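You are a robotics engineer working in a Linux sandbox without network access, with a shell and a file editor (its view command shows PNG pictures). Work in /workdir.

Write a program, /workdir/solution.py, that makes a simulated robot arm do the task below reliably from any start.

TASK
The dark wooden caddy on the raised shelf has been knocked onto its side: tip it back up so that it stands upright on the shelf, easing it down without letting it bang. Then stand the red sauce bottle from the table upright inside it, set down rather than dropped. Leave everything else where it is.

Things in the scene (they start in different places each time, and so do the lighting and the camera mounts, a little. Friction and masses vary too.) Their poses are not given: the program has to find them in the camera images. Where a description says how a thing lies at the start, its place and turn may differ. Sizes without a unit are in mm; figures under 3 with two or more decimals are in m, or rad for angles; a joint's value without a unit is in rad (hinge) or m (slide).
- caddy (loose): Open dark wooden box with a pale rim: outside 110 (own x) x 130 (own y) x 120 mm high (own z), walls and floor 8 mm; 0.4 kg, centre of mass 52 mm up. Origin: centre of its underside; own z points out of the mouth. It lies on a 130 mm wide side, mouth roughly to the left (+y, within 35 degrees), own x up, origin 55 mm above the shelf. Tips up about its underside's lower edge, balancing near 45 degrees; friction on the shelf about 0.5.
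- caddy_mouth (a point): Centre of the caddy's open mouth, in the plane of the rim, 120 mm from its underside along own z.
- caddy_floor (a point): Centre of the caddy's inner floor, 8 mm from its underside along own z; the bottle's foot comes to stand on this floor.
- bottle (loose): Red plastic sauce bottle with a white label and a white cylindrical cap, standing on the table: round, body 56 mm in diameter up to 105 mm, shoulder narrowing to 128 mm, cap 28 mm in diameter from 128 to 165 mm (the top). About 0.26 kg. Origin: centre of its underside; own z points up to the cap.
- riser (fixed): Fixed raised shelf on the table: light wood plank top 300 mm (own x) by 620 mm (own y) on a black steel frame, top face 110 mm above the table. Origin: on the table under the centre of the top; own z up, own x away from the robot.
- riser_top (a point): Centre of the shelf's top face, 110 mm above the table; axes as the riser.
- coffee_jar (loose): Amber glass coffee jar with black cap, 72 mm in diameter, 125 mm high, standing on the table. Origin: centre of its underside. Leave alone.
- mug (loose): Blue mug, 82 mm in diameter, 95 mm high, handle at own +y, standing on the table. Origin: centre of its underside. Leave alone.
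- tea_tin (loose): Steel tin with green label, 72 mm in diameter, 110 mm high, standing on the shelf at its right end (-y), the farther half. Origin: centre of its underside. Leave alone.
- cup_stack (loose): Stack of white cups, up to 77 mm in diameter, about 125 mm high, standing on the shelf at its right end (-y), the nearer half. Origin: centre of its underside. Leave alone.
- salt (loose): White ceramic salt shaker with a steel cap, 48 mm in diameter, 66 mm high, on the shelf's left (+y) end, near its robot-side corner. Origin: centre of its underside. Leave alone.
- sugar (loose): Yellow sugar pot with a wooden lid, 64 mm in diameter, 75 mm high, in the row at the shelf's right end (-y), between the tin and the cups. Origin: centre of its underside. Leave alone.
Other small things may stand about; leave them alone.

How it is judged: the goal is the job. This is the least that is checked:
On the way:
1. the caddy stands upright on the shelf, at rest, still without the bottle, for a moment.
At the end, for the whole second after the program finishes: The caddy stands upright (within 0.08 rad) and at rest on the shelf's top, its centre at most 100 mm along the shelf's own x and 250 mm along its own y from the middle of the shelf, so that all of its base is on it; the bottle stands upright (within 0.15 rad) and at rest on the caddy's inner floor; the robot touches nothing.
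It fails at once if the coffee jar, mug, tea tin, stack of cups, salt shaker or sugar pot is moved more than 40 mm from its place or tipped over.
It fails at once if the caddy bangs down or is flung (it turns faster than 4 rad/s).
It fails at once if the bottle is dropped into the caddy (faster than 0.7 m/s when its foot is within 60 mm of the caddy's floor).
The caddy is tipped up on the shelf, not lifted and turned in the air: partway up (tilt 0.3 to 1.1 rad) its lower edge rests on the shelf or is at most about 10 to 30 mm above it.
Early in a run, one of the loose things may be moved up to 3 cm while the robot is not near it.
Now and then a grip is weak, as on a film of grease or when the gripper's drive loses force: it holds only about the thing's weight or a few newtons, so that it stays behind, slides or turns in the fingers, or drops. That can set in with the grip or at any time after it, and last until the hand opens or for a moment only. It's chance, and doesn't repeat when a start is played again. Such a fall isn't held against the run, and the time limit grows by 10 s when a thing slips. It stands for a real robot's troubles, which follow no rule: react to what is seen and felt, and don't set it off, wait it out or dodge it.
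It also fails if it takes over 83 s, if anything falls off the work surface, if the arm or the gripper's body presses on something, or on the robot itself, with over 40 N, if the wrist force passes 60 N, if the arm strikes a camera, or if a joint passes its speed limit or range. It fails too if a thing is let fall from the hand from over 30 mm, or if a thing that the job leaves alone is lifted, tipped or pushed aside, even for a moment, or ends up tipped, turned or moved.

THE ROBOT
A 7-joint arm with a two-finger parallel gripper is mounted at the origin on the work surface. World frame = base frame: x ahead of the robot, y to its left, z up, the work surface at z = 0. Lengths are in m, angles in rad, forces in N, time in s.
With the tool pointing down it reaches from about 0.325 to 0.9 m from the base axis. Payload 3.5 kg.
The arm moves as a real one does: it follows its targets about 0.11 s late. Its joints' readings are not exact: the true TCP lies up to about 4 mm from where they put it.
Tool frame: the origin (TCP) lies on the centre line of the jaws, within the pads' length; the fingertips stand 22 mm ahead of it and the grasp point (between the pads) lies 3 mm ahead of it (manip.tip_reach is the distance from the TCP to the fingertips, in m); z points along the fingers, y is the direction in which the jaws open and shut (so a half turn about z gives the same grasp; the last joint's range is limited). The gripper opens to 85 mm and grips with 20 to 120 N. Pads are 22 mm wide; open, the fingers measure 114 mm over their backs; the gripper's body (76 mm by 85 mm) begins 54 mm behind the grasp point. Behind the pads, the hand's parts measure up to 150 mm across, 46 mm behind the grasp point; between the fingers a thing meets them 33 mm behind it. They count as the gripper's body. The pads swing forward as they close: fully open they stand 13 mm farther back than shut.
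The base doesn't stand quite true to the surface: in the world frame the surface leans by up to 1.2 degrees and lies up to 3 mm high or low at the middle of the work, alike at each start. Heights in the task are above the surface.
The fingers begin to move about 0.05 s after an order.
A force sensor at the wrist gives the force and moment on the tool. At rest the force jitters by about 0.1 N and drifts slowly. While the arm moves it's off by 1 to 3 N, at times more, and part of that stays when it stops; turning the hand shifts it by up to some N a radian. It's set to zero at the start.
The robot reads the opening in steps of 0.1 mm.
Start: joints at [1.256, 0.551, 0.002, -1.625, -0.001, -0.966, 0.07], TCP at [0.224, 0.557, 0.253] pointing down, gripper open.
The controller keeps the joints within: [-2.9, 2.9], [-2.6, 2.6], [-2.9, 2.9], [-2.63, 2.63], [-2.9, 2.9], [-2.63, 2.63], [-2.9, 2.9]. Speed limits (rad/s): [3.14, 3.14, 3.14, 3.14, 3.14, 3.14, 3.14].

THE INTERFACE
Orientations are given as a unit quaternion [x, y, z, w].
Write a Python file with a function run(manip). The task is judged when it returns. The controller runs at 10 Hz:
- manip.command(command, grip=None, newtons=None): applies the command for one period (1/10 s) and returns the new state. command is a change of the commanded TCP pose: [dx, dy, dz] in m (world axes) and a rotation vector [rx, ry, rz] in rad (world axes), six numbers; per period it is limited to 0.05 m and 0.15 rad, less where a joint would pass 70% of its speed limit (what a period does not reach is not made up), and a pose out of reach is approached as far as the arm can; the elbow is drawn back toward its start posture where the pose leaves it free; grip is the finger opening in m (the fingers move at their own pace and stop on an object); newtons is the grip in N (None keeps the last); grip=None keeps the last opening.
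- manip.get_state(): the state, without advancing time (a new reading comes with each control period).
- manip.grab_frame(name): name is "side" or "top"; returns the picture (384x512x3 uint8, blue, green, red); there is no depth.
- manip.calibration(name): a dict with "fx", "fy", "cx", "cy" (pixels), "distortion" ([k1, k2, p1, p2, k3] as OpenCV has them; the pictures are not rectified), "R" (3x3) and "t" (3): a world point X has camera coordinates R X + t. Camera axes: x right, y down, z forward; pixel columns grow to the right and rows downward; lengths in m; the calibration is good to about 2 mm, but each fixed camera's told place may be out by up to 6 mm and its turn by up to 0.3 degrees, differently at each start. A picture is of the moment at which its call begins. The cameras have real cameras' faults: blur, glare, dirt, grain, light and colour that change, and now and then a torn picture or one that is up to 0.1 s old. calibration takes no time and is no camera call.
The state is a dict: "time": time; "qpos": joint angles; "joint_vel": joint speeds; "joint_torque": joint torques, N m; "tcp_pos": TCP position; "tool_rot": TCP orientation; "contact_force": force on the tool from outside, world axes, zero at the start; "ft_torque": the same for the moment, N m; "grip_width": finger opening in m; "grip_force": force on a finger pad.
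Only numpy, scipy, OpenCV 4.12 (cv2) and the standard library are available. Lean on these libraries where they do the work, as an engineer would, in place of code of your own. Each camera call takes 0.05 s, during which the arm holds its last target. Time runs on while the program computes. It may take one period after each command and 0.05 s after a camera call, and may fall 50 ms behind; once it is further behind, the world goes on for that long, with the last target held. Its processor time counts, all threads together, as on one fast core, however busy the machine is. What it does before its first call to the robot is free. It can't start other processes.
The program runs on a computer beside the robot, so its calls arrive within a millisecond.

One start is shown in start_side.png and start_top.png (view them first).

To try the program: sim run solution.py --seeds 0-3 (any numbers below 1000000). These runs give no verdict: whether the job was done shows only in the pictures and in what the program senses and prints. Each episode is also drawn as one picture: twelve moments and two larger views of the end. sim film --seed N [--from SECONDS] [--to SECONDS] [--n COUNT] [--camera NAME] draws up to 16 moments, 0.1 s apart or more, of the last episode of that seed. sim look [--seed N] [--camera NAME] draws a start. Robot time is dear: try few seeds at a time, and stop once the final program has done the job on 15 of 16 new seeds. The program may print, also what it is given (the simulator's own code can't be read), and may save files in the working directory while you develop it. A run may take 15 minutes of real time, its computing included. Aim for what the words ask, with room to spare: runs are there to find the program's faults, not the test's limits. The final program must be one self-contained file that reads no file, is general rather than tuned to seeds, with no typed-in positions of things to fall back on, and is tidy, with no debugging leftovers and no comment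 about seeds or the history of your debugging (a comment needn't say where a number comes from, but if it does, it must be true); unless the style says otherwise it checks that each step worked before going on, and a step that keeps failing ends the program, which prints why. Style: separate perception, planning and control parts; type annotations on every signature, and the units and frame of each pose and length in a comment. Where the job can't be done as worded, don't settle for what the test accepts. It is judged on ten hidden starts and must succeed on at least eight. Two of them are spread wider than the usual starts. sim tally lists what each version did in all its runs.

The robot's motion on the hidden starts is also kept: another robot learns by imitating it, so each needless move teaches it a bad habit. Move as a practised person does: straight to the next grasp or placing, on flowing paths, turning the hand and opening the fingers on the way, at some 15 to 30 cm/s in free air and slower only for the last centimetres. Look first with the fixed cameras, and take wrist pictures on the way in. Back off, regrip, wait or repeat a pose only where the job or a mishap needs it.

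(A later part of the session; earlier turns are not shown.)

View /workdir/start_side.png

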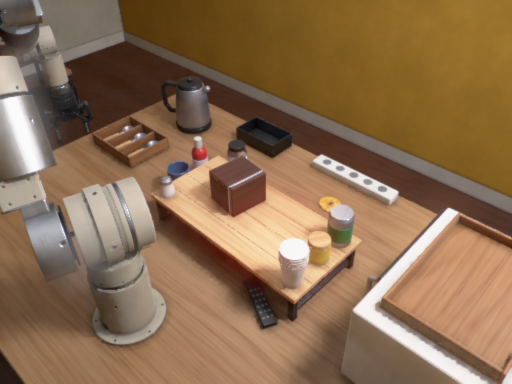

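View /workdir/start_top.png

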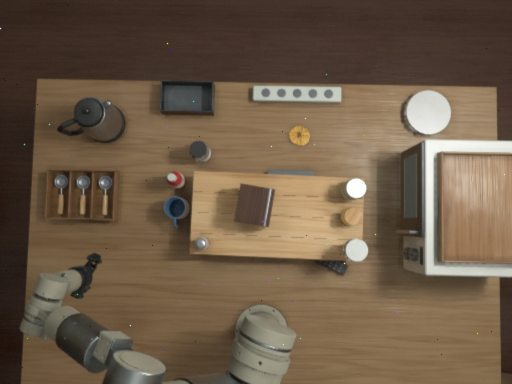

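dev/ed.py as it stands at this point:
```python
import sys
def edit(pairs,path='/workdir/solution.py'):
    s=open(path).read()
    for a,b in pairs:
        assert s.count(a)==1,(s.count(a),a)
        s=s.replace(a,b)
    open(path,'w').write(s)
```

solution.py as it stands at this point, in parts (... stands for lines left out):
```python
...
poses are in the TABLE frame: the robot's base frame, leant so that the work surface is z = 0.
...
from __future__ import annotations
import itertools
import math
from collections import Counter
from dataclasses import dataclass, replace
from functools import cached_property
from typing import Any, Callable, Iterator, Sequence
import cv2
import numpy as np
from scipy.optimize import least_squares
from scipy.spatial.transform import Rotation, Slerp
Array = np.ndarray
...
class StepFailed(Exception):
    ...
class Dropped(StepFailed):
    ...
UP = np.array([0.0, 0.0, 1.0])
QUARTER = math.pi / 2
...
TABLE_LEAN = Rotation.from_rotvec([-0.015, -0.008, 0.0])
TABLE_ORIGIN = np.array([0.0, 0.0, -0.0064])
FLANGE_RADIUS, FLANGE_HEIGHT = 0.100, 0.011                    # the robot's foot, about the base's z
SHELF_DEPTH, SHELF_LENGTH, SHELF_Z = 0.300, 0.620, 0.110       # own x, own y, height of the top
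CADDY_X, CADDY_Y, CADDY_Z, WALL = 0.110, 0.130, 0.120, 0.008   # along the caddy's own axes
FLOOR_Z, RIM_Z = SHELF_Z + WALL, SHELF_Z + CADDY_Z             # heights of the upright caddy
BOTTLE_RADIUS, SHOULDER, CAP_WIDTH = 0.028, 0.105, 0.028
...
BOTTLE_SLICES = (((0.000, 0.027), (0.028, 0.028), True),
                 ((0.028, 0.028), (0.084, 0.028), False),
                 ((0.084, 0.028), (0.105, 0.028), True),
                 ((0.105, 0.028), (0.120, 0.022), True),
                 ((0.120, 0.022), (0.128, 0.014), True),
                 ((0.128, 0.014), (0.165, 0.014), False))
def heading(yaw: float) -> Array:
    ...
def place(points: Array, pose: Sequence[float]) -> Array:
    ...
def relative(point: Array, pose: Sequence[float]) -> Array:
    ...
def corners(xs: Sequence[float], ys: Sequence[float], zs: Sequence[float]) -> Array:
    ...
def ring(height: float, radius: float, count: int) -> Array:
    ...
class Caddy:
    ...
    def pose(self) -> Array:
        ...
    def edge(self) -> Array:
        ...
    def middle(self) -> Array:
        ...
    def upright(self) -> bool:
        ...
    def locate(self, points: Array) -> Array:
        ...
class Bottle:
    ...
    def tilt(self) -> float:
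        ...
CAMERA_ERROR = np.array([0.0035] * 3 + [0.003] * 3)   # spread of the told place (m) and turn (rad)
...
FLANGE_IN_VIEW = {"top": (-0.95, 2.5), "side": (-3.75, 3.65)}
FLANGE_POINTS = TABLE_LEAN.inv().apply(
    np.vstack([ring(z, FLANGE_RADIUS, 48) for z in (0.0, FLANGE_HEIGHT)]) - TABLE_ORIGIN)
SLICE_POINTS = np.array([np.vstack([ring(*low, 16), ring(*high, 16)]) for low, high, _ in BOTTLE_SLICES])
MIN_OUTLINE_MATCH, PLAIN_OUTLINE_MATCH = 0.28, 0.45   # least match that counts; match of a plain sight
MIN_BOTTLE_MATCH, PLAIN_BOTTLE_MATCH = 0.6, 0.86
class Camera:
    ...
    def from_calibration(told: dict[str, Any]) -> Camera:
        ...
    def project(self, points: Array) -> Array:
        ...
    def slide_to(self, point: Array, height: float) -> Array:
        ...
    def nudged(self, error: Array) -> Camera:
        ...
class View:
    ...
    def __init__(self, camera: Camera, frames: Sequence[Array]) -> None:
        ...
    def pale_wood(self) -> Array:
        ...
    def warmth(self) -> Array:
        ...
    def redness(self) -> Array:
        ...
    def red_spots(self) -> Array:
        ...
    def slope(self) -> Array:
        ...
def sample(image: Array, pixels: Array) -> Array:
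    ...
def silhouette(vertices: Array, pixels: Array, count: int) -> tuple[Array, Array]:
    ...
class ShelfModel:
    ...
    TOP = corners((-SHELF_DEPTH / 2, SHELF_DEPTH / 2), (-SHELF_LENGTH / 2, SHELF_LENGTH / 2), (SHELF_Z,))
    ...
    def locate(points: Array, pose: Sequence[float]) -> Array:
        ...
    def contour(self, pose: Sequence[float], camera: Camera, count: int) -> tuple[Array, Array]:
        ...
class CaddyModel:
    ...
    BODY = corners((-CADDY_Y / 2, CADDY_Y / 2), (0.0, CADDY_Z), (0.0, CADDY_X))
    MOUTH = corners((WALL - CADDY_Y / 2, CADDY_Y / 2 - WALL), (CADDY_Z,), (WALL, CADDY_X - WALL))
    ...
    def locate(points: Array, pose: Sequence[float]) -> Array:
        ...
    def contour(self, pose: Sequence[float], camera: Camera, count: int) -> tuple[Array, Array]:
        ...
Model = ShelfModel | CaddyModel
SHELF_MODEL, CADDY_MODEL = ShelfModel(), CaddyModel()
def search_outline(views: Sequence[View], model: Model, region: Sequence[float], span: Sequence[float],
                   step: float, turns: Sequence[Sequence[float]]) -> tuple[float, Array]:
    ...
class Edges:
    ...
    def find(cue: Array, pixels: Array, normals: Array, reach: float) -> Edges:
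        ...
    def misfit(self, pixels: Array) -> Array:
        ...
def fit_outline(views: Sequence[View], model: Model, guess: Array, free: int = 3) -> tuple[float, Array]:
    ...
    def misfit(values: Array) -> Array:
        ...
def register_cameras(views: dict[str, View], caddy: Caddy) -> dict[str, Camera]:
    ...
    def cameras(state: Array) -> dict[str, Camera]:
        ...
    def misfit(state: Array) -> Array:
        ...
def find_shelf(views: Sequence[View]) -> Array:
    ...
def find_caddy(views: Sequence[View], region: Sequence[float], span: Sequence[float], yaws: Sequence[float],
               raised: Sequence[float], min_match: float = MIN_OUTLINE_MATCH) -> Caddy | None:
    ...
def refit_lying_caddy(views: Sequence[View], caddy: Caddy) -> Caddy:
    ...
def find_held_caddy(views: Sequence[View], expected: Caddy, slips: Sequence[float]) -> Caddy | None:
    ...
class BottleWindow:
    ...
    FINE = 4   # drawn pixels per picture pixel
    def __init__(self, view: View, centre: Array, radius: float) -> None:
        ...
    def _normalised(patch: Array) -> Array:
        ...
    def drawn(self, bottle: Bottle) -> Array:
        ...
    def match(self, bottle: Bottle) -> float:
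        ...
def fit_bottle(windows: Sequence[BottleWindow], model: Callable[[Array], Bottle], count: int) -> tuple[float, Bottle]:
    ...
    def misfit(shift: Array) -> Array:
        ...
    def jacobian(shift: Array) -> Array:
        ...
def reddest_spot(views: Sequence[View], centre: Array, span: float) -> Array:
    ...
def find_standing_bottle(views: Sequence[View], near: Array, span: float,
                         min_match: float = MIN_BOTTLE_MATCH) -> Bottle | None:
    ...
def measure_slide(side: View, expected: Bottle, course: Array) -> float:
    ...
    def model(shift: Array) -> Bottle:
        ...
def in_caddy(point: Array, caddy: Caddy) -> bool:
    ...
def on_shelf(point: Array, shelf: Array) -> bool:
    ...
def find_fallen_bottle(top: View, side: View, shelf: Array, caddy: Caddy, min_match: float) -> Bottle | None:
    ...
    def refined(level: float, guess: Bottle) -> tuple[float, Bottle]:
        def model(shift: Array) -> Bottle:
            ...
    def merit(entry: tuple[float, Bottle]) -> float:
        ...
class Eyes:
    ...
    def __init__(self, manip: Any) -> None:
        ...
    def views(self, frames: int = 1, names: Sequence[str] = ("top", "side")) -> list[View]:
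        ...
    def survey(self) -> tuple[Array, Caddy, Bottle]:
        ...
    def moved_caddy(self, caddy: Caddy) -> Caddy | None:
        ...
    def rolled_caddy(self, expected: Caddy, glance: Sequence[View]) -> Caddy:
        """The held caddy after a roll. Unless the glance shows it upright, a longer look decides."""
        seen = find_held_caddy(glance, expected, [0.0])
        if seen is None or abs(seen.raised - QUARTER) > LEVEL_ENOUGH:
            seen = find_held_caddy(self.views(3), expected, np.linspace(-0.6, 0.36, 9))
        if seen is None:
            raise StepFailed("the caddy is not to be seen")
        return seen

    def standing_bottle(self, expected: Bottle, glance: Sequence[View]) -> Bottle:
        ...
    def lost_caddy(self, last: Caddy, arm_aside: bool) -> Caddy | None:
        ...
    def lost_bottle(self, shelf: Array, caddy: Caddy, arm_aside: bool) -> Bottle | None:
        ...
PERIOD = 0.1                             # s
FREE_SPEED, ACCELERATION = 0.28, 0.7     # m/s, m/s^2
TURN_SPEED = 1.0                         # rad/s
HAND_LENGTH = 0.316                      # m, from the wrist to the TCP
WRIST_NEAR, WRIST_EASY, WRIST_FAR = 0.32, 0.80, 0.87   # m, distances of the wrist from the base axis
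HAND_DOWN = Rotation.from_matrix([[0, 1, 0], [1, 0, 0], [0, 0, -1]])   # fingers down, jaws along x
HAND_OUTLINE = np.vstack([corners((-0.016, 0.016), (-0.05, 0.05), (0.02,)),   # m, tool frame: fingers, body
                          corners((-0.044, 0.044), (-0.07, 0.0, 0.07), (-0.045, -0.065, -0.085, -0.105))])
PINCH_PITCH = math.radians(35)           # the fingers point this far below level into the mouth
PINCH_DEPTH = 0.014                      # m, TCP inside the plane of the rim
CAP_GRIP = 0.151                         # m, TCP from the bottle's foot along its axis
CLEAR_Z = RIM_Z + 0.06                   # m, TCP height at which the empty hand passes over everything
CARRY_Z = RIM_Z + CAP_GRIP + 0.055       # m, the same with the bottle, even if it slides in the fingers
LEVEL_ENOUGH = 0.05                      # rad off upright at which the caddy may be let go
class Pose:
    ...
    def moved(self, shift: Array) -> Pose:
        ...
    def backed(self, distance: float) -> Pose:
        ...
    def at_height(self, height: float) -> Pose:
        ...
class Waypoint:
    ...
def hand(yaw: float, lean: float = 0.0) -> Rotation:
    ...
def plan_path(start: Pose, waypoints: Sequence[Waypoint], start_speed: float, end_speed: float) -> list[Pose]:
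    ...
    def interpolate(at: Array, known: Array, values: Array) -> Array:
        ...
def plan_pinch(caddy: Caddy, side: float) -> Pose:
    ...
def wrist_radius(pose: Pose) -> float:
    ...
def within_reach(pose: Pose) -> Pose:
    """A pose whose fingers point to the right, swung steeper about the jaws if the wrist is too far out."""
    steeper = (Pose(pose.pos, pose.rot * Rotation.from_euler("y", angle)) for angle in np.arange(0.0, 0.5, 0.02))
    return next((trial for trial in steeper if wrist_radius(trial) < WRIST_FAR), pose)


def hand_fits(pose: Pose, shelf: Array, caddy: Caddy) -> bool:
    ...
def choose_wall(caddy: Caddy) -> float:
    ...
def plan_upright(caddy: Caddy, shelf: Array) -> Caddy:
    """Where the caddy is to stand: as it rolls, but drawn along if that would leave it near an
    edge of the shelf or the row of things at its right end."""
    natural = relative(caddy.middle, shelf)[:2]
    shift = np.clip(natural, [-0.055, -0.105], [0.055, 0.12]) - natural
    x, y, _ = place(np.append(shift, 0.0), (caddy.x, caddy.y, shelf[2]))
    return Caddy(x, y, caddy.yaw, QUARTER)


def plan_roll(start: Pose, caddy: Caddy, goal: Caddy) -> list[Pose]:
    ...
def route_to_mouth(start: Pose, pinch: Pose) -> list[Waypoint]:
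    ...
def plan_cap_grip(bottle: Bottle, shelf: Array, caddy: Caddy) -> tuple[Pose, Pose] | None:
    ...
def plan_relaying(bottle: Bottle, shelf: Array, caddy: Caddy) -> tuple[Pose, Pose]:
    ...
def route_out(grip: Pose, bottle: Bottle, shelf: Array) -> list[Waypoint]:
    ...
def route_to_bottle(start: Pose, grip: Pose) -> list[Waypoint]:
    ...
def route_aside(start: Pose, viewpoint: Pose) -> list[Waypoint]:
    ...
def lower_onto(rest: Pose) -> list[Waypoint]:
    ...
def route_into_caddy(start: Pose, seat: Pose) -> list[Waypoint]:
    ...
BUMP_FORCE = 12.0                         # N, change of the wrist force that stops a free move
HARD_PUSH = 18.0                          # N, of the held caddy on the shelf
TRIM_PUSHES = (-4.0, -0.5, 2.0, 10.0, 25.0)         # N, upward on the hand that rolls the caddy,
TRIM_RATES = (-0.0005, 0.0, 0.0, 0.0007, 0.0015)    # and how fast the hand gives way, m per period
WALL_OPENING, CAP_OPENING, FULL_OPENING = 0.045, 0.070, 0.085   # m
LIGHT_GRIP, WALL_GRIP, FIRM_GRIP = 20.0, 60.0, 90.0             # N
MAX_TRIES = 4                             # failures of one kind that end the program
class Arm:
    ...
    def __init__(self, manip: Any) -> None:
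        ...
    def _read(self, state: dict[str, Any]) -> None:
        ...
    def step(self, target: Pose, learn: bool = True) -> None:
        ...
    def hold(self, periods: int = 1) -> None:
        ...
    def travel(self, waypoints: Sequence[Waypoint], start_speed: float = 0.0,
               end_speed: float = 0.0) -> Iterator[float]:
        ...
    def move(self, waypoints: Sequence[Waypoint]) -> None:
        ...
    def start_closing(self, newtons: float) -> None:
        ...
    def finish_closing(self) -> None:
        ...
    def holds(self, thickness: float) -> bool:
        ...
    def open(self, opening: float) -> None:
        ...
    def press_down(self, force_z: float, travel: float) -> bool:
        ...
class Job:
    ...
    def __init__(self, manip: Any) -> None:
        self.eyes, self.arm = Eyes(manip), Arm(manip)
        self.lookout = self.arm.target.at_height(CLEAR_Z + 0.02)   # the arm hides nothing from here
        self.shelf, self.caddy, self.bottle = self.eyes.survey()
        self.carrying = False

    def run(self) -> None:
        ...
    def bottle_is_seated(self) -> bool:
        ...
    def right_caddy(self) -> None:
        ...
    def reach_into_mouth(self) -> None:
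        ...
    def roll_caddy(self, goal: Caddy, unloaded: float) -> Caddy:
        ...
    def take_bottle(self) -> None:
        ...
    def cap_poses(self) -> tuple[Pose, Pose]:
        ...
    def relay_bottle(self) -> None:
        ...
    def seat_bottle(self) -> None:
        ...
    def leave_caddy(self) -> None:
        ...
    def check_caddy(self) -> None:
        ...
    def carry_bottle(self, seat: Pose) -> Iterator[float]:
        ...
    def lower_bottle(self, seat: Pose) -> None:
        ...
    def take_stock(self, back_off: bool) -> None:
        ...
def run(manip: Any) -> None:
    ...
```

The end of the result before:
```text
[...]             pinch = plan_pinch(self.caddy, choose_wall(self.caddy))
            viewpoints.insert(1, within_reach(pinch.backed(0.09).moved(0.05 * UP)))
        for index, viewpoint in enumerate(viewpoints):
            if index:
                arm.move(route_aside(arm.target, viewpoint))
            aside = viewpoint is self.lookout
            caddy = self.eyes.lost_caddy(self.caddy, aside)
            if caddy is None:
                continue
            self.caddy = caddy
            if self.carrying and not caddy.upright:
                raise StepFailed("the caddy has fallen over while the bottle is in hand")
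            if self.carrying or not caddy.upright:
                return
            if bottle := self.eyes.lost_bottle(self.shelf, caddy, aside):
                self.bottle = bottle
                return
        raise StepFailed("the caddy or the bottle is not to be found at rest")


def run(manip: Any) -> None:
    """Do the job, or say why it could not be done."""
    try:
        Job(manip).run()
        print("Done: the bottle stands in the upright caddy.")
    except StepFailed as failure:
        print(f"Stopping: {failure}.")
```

```bash
cd /workdir/dev; cat > e9.py <<'E'
from ed import edit
edit([
('''    return next((trial for trial in steeper if wrist_radius(trial) < WRIST_FAR), pose)
''','''    return min(steeper, key=lambda trial: max(wrist_radius(trial), WRIST_FAR))
'''),
('''        """The held caddy after a roll. Unless the glance shows it upright, a longer look decides."""''',
'''        """The held caddy after a roll. Unless the glance shows it upright, a longer look decides;
        if the arm hides it, it is taken to have turned with the hand."""'''),
('''np.linspace(-0.6, 0.36, 9))
        if seen is None:
            raise StepFailed("the caddy is not to be seen")
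        return seen
''','''np.linspace(-0.6, 0.36, 9))
        return seen or expected
'''),
('''        self.shelf, self.caddy, self.bottle = self.eyes.survey()
        self.carrying = False
''','''        self.shelf, self.caddy, self.bottle = self.first_look()
        self.carrying = False

    def first_look(self) -> tuple[Array, Caddy, Bottle]:
        """The survey of the scene, taken again if the pictures were bad."""
        for _ in range(MAX_TRIES - 1):
            try:
                return self.eyes.survey()
            except StepFailed as failure:
                print(f"Looking again: {failure}.")
        return self.eyes.survey()
'''),
('[-0.055, -0.105]','[-0.055, -0.095]'),
])
E
python3 e9.py; cd ..; sed -n '788,925p' solution.py; python3 - <<'E'
import ast
t=ast.parse(open('/workdir/solution.py').read())
names=[n.id for n in ast.walk(t) if isinstance(n,ast.Name)]+[n.attr for n in ast.walk(t) if isinstance(n,ast.Attribute)]
for n in ast.walk(t):
    if isinstance(n,ast.FunctionDef):
        if n.returns is None or any(a.annotation is None and a.arg!='self' for a in n.args.args): print('untyped',n.name)
        if n.name not in names and n.name[:2]!='__': print('unused',n.name)
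print([x for x in set(names) if x.isupper() and names.count(x)==1])
E
sim run solution.py --seeds 1000-1007
```

```text
    outward = (before.pos - pinch.pos) * [1.0, 1.0, 0.0] / (0.075 * math.cos(PINCH_PITCH))
    back = (start.pos - before.pos) * [1.0, 1.0, 0.0]
    if np.linalg.norm(back) < 0.09 and back @ outward > -0.02:
        return [Waypoint(within_reach(pinch.backed(0.06)), 0.02)] + entry
    back /= max(np.linalg.norm(back), 0.07)
    back += outward * max(0.0, 0.3 - back @ outward)
    above = before.moved(0.07 * back + 0.05 * UP)
    return [Waypoint(within_reach(above), 0.06), Waypoint(within_reach(before), 0.025)] + entry


def plan_cap_grip(bottle: Bottle, shelf: Array, caddy: Caddy) -> tuple[Pose, Pose] | None:
    """The TCP at the bottle's cap, and the TCP once the bottle so held stands in the caddy.
    None if it lies so that the hand cannot get at the cap."""
    seat = caddy.middle + CAP_GRIP * UP
    if bottle.tilt < 0.1:
        # From above, with the hand's narrow side toward the corner of the shelf that holds the salt.
        x, y, _ = relative(bottle.foot, shelf) - [0.04 - SHELF_DEPTH / 2, SHELF_LENGTH / 2 - 0.035, 0.0]
        yaw = shelf[2] + (min(math.atan2(-x, y), 1.2) if x < 0.0 and math.hypot(x, y) < 0.14 else 0.0)
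        return Pose(bottle.foot + CAP_GRIP * bottle.axis, hand(yaw)), Pose(seat, hand(yaw))

    # Jaws across the lean. Of the two such grips, `sign` takes one that the last joint can make.
    yaw = math.remainder(math.atan2(bottle.axis[1], bottle.axis[0]) + QUARTER - 0.1, 2 * math.pi) + 0.1
    leaning = bottle.tilt < 0.8
    sign = -1.0 if yaw > QUARTER or (leaning and yaw < -QUARTER) else 1.0
    yaw -= math.copysign(math.pi, yaw) if sign < 0 else 0.0
    if leaning:
        return Pose(bottle.foot + CAP_GRIP * bottle.axis, hand(yaw, sign * bottle.tilt)), Pose(seat, hand(yaw))

    # Lying: the hand leans toward the cap as far as it can, and ends on the caddy's free left.
    for lean in np.radians([25.0, 12.0, 0.0]):
        grip = Pose(bottle.foot + (CAP_GRIP + 0.002) * bottle.axis + 0.003 * UP, hand(yaw, sign * lean))
        if hand_fits(grip, shelf, caddy):
            return grip, Pose(seat + 0.003 * UP, hand(0.0 if sign > 0 else -2.6, sign * (lean - QUARTER)))
    return None


def plan_relaying(bottle: Bottle, shelf: Array, caddy: Caddy) -> tuple[Pose, Pose]:
    """The TCP on a lying bottle's body, and the TCP that lays it on the part of the shelf that the
    caddy has left, with the cap away from the robot."""
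    bearing = math.atan2(bottle.axis[1], bottle.axis[0])
    new_bearing = float(np.clip(bearing, -0.2, 0.5))
    across = QUARTER if bearing < -2.1 else -QUARTER   # keeps the last joint in range
    for along in (0.065, 0.045, 0.09, 0.025):          # m from the foot
        grip = Pose(bottle.foot + along * bottle.axis + 0.005 * UP, hand(bearing + across))
        if hand_fits(grip, shelf, caddy):
            middle = place(np.array([0.0, 0.175, SHELF_Z + BOTTLE_RADIUS + 0.005]), shelf)
            return grip, Pose(middle + (along - 0.08) * heading(new_bearing), hand(new_bearing + across))
    raise StepFailed("the bottle has fallen where the hand cannot take it")


def route_out(grip: Pose, bottle: Bottle, shelf: Array) -> list[Waypoint]:
    """Draw a lying bottle out from under the shelf's edge, if it is there, before it is lifted."""
    if bottle.tilt < 0.8 or bottle.foot[2] > SHELF_Z:
        return []
    ends = np.array([relative(bottle.foot + along * bottle.axis, shelf)[:2] for along in (0.0, 0.14)])
    hand_at = relative(grip.pos, shelf)[:2]
    half = np.array([SHELF_DEPTH, SHELF_LENGTH]) / 2
    axis = int(np.argmax(np.abs(hand_at) - half))
    sign = np.sign(hand_at[axis])
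    depth = half[axis] + BOTTLE_RADIUS + 0.005 - min(sign * ends[:, axis])
    if depth <= 0.0 or np.any(np.abs(ends).min(axis=0) > half + BOTTLE_RADIUS):
        return []
    return [Waypoint(grip.moved(0.012 * UP + sign * depth * heading(shelf[2] + axis * QUARTER)), 0.005, 0.1)]


def route_to_bottle(start: Pose, grip: Pose) -> list[Waypoint]:
    """Rise clear, cross over, and come straight down to the grip."""
    near = grip.moved(0.035 * UP)
    if np.linalg.norm((start.pos - grip.pos)[:2]) < 0.04 and (start.rot * grip.rot.inv()).magnitude() < 0.3:
        return [Waypoint(near, 0.015, 0.16), Waypoint(grip, speed=0.10)]
    height = max(CLEAR_Z, grip.pos[2] + 0.07)
    rise = [Waypoint(start.at_height(height + 0.015), 0.04)] if start.pos[2] < height - 0.02 else []
    return rise + [Waypoint(grip.at_height(height), 0.07), Waypoint(near), Waypoint(grip, speed=0.10)]


def route_aside(start: Pose, viewpoint: Pose) -> list[Waypoint]:
    """To above `viewpoint`, never descending, so that a held bottle stays clear too."""
    height = max(start.pos[2], viewpoint.pos[2])
    rise = [Waypoint(start.at_height(height), 0.04)] if height > start.pos[2] + 0.02 else []
    return rise + [Waypoint(viewpoint.at_height(height))]


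def lower_onto(rest: Pose) -> list[Waypoint]:
    """Straight down, ever slower, to just above the pose in which a held thing should touch."""
    return [Waypoint(rest.moved(0.04 * UP), speed=0.2), Waypoint(rest.moved(0.014 * UP), speed=0.07),
            Waypoint(rest.moved(0.005 * UP), speed=0.025)]


def route_into_caddy(start: Pose, seat: Pose) -> list[Waypoint]:
    """Lift the bottle clear of its neighbours, carry it over the rim, lower it to just above `seat`."""
    lower = lower_onto(seat)
    if np.linalg.norm(start.pos - seat.pos) < 0.07:   # it only leans in the caddy
        return [Waypoint(start.moved(0.02 * UP), 0.01, 0.07), Waypoint(seat.moved(0.02 * UP), 0.01, 0.07), lower[-1]]
    rise = [Waypoint(start.at_height(CARRY_Z), 0.10)] if start.pos[2] < CARRY_Z - 0.02 else []
    return rise + [Waypoint(seat.at_height(CARRY_Z), 0.05)] + lower


# ======================================================================================
# Control
# ======================================================================================

BUMP_FORCE = 12.0                         # N, change of the wrist force that stops a free move
HARD_PUSH = 18.0                          # N, of the held caddy on the shelf
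TRIM_PUSHES = (-4.0, -0.5, 2.0, 10.0, 25.0)         # N, upward on the hand that rolls the caddy,
TRIM_RATES = (-0.0005, 0.0, 0.0, 0.0007, 0.0015)    # and how fast the hand gives way, m per period
WALL_OPENING, CAP_OPENING, FULL_OPENING = 0.045, 0.070, 0.085   # m
LIGHT_GRIP, WALL_GRIP, FIRM_GRIP = 20.0, 60.0, 90.0             # N
MAX_TRIES = 4                             # failures of one kind that end the program


class Arm:
    """Steps the TCP through table-frame poses, and takes out the servo's standing error."""

    def __init__(self, manip: Any) -> None:
        self._manip = manip
        self._read(manip.get_state())
        self.target = self._sent = self.pose
        self._error = np.zeros(6)           # measured less sent: m and rad, table axes
        self.opening: float | None = None   # m, sent with each step
        self._newtons: float | None = None

    def _read(self, state: dict[str, Any]) -> None:
        to_table = TABLE_LEAN.inv()
        self.pose = Pose(to_table.apply(state["tcp_pos"] - TABLE_ORIGIN),
                         to_table * Rotation.from_quat(state["tool_rot"]))
        self.force = to_table.apply(state["contact_force"])   # N, on the tool, table axes
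        self.width = float(state["grip_width"])               # m
        self.pad_force = float(state["grip_force"])           # N

    def step(self, target: Pose, learn: bool = True) -> None:
        """One period toward `target`. Don't `learn` the standing error while pressing on something."""
        before = self._sent
        shift = target.pos - self._error[:3] - before.pos
        turn = (Rotation.from_rotvec(-self._error[3:]) * target.rot * before.rot.inv()).as_rotvec()
        shift *= 0.049 / max(np.linalg.norm(shift), 0.049)
        turn *= 0.149 / max(np.linalg.norm(turn), 0.149)
        command = TABLE_LEAN.apply([shift, turn]).ravel()
        self._read(self._manip.command(command, grip=self.opening, newtons=self._newtons))
['BORDER_REPLICATE', 'INTER_AREA', 'LINE_AA']
seed 1000: ran (19.84 s, 0.09 s of it while the program computed)
  peaks (forces smoothed over 0.04 s; joint_speed as a share of its limit): {'wrist_N': 10.34, 'joint_speed': 0.31}
  printed:
    Done: the bottle stands in the upright caddy.
seed 1001: ran (18.95 s)
  peaks (forces smoothed over 0.04 s; joint_speed as a share of its limit): {'wrist_N': 12.54, 'joint_speed': 0.37}
  printed:
    Done: the bottle stands in the upright caddy.
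seed 1002: ran (18.05 s, 0.1 s of it while the program computed)
  peaks (forces smoothed over 0.04 s; joint_speed as a share of its limit): {'wrist_N': 13.25, 'joint_speed': 0.3}
  printed:
    Done: the bottle stands in the upright caddy.
seed 1003: ran (18.72 s, 0.07 s of it while the program computed)
  peaks (forces smoothed over 0.04 s; joint_speed as a share of its limit): {'wrist_N': 10.85, 'joint_speed': 0.33}
  printed:
    Done: the bottle stands in the upright caddy.
seed 1004: ran (18.62 s, 0.17 s of it while the program computed)
  peaks (forces smoothed over 0.04 s; joint_speed as a share of its limit): {'wrist_N': 11.85, 'joint_speed': 0.35}
  printed:
    Done: the bottle stands in the upright caddy.
seed 1005: ran (17.56 s, 0.11 s of it while the program computed)
  peaks (forces smoothed over 0.04 s; joint_speed as a share of its limit): {'wrist_N': 10.28, 'joint_speed': 0.38}
  printed:
    Done: the bottle stands in the upright caddy.
seed 1006: ran (18.32 s, 0.07 s of it while the program computed)
  peaks (forces smoothed over 0.04 s; joint_speed as a share of its limit): {'wrist_N': 13.6, 'joint_speed': 0.34}
  printed:
    Done: the bottle stands in the upright caddy.
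seed 1007: ran (21.46 s, 0.11 s of it while the program computed)
  peaks (forces smoothed over 0.04 s; joint_speed as a share of its limit): {'wrist_N': 11.42, 'joint_speed': 0.27}
  printed:
    Trying again: the bottle slipped from the fingers.
    Done: the bottle stands in the upright caddy.
seed 1000 drawn, picture: /workdir/pics/film_73_1000.png
seed 1001 drawn, picture: /workdir/pics/film_73_1001.png
seed 1002 drawn, picture: /workdir/pics/film_73_1002.png
seed 1003 drawn, picture: /workdir/pics/film_73_1003.png
seed 1004 drawn, picture: /workdir/pics/film_73_1004.png
seed 1005 drawn, picture: /workdir/pics/film_73_1005.png
seed 1006 drawn, picture: /workdir/pics/film_73_1006.png
seed 1007 drawn, picture: /workdir/pics/film_73_1007.png
8 run
```

```bash
cd /workdir; sim run solution.py --seeds 1008-1015 | grep -v -e drawn -e printed; cat > dev/ends.py <<'E'
import cv2,glob,numpy as np,sys
T=[]
for s in range(int(sys.argv[1]),int(sys.argv[2])):
    f=sorted(glob.glob(f'/workdir/pics/film_*_{s}.png'),key=lambda p:int(p.split('_')[-2]))[-1];im=cv2.imread(f)
    a=cv2.resize(im[60:185,65:245],(400,278),interpolation=cv2.INTER_CUBIC); b=cv2.resize(im[675+120:675+370,600+130:600+490],(400,278))
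    cv2.putText(a,str(s),(5,22),0,.7,(0,255,255),2);T.append(np.hstack([a,b]))
cv2.imwrite('/workdir/pics/z%s.png'%sys.argv[1],np.vstack([np.hstack(T[i:i+2]) for i in range(0,len(T),2)]))
E
python3 dev/ends.py 1000 1008; python3 dev/ends.py 1008 1016
```

View /workdir/pics/z1000.png

View /workdir/pics/z1008.png

```text
seed 1008: ran (17.62 s, 0.17 s of it while the program computed)
  peaks (forces smoothed over 0.04 s; joint_speed as a share of its limit): {'wrist_N': 10.76, 'joint_speed': 0.34}
    Done: the bottle stands in the upright caddy.
seed 1009: ran (18.24 s, 0.09 s of it while the program computed)
  peaks (forces smoothed over 0.04 s; joint_speed as a share of its limit): {'wrist_N': 15.08, 'joint_speed': 0.33}
    Done: the bottle stands in the upright caddy.
seed 1010: ran (18.44 s, 0.09 s of it while the program computed)
  peaks (forces smoothed over 0.04 s; joint_speed as a share of its limit): {'wrist_N': 27.2, 'joint_speed': 0.32}
    Done: the bottle stands in the upright caddy.
seed 1011: ran (17.97 s, 0.12 s of it while the program computed)
  peaks (forces smoothed over 0.04 s; joint_speed as a share of its limit): {'wrist_N': 9.79, 'joint_speed': 0.41}
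    Done: the bottle stands in the upright caddy.
seed 1012: ran (18.25 s, 0.1 s of it while the program computed)
  peaks (forces smoothed over 0.04 s; joint_speed as a share of its limit): {'wrist_N': 15.76, 'joint_speed': 0.32}
    Done: the bottle stands in the upright caddy.
seed 1013: ran (19.33 s, 0.08 s of it while the program computed)
  peaks (forces smoothed over 0.04 s; joint_speed as a share of its limit): {'wrist_N': 11.07, 'joint_speed': 0.26}
    Done: the bottle stands in the upright caddy.
seed 1014: ran (18.23 s, 0.08 s of it while the program computed)
  peaks (forces smoothed over 0.04 s; joint_speed as a share of its limit): {'wrist_N': 10.04, 'joint_speed': 0.43}
    Done: the bottle stands in the upright caddy.
seed 1015: ran (18.02 s, 0.07 s of it while the program computed)
  peaks (forces smoothed over 0.04 s; joint_speed as a share of its limit): {'wrist_N': 10.47, 'joint_speed': 0.38}
    Done: the bottle stands in the upright caddy.
8 run
```

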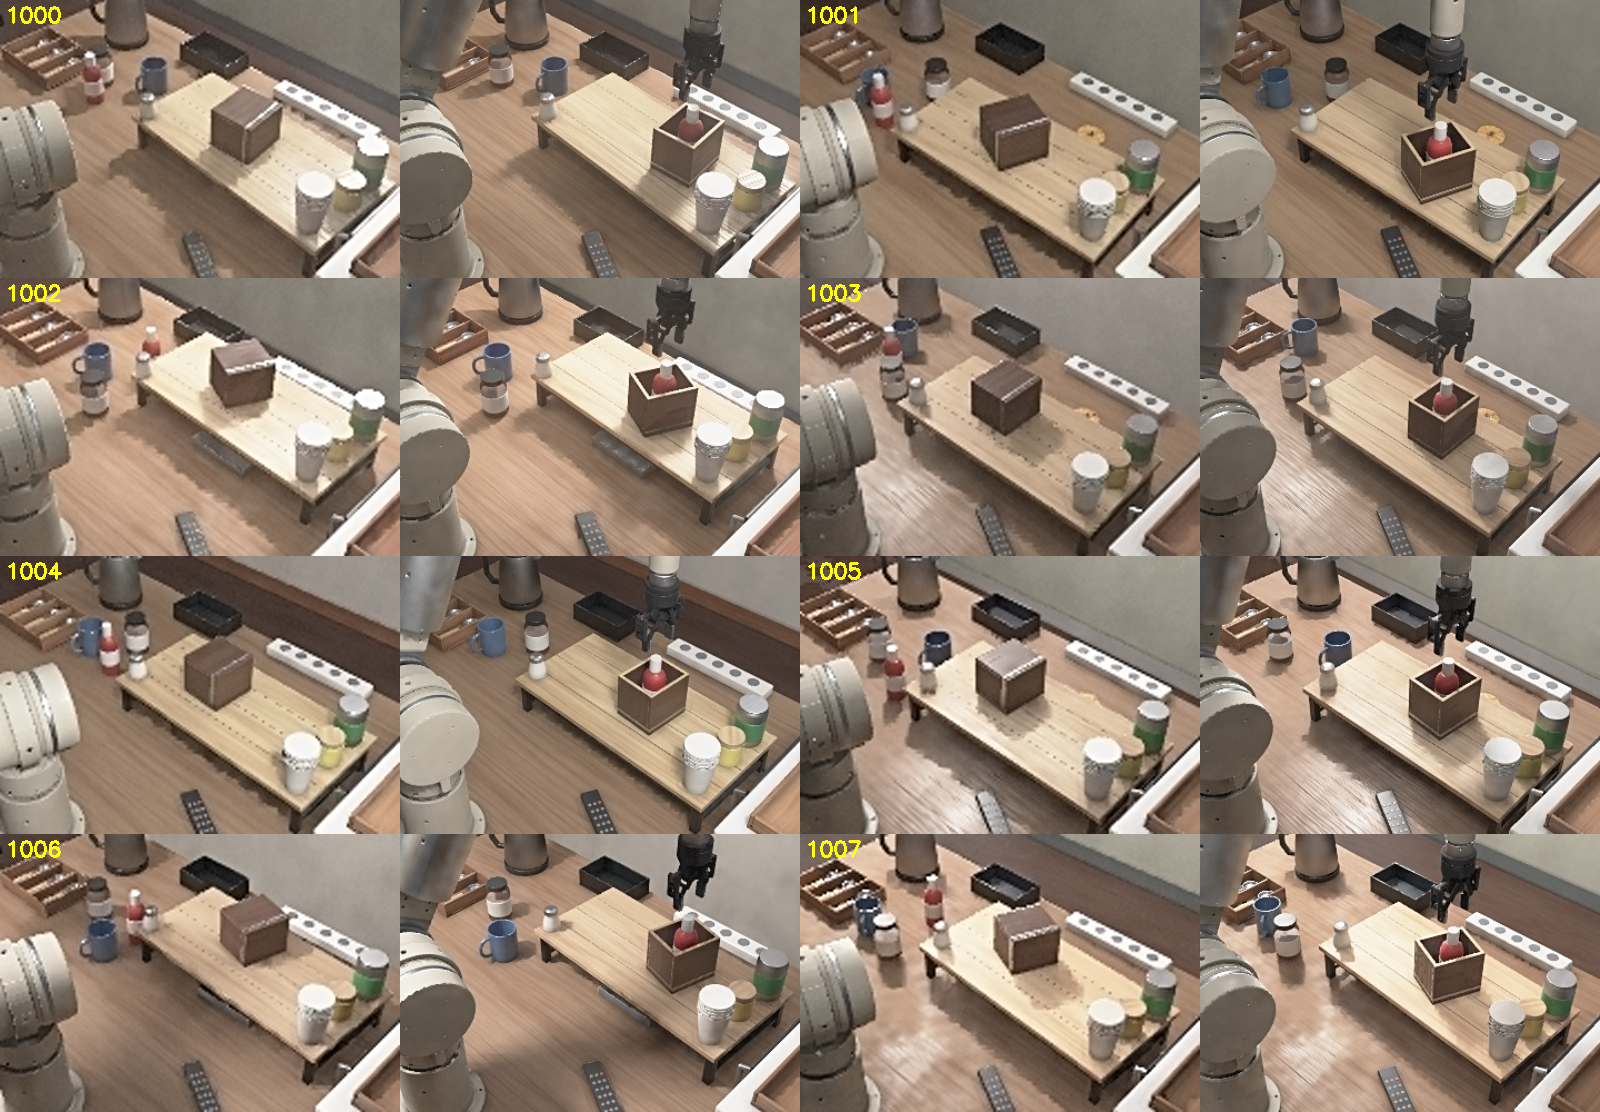

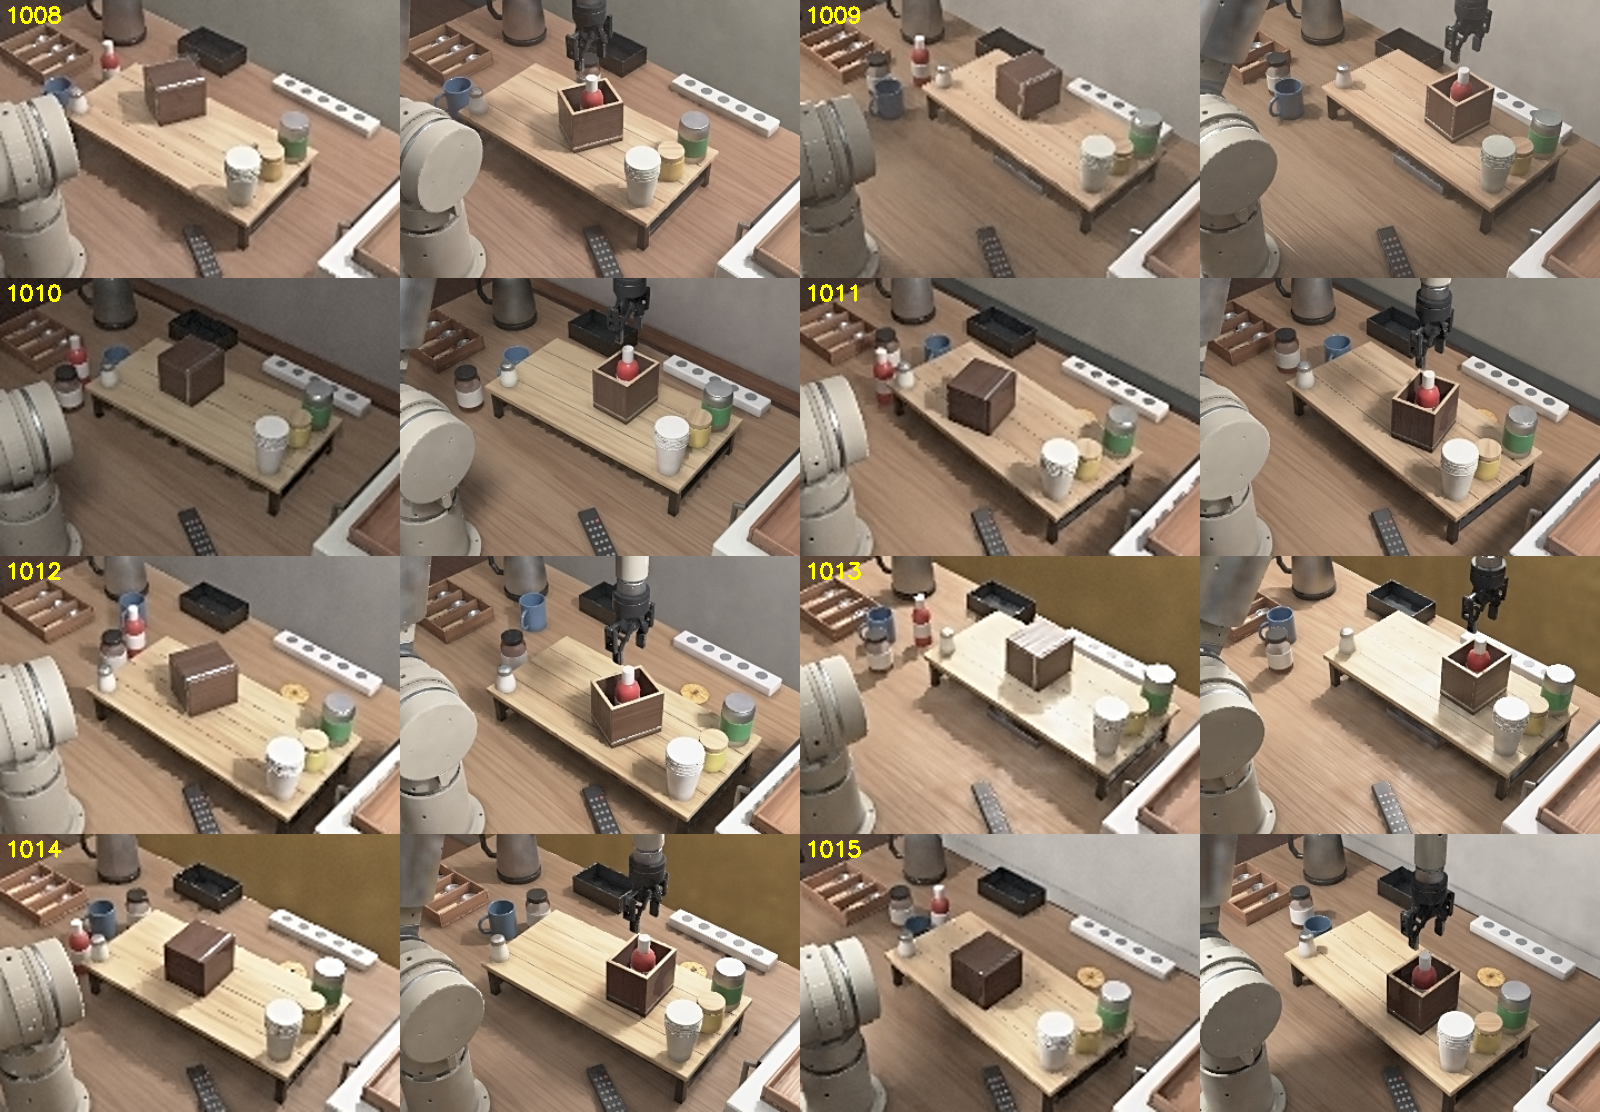

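```bash
cd /workdir && sim tally | tail -60; wc -l solution.py; python -m py_compile solution.py && echo ok
```

```text
version 1, dev/cap.py: 24 runs, on seeds 0-23; peak wrist force 0 N, highest fall 0 mm, largest shift of a thing to be left alone 0 mm
version 2, dev/probe.py: 1 runs, on seeds 0; peak wrist force 26 N, highest fall 0 mm, largest shift of a thing to be left alone 7 mm
version 3, dev/try.py: 1 runs, on seeds 0; peak wrist force 13 N, highest fall 0 mm, largest shift of a thing to be left alone 0 mm
version 4, dev/try.py: 4 runs, on seeds 1-4; peak wrist force 46 N, highest fall 0 mm, largest shift of a thing to be left alone 0 mm
version 5, dev/try.py: 8 runs, on seeds 5-12; peak wrist force 22 N, highest fall 0 mm, largest shift of a thing to be left alone 0 mm
version 6, dev/try.py: 4 runs, on seeds 13-16; peak wrist force 28 N, highest fall 0 mm, largest shift of a thing to be left alone 0 mm
version 7, dev/try.py: 4 runs, on seeds 17-20; peak wrist force 66 N, highest fall 214 mm, largest shift of a thing to be left alone 34 mm
version 8, dev/try.py: 6 runs, on seeds 21-26; peak wrist force 67 N, highest fall 214 mm, largest shift of a thing to be left alone 10 mm
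version 9, dev/try.py: 5 runs, on seeds 22-26; peak wrist force 39 N, highest fall 229 mm, largest shift of a thing to be left alone 16 mm
version 10, dev/try.py: 4 runs, on seeds 27-30; peak wrist force 46 N, highest fall 1 mm, largest shift of a thing to be left alone 0 mm
version 11, dev/try.py: 4 runs, on seeds 31-34; peak wrist force 10 N, highest fall 4 mm, largest shift of a thing to be left alone 0 mm
version 12, solution.py as it stands: 16 runs, on seeds 1000-1015; peak wrist force 27 N, highest fall 0 mm, largest shift of a thing to be left alone 0 mm
1235 solution.py
ok
```

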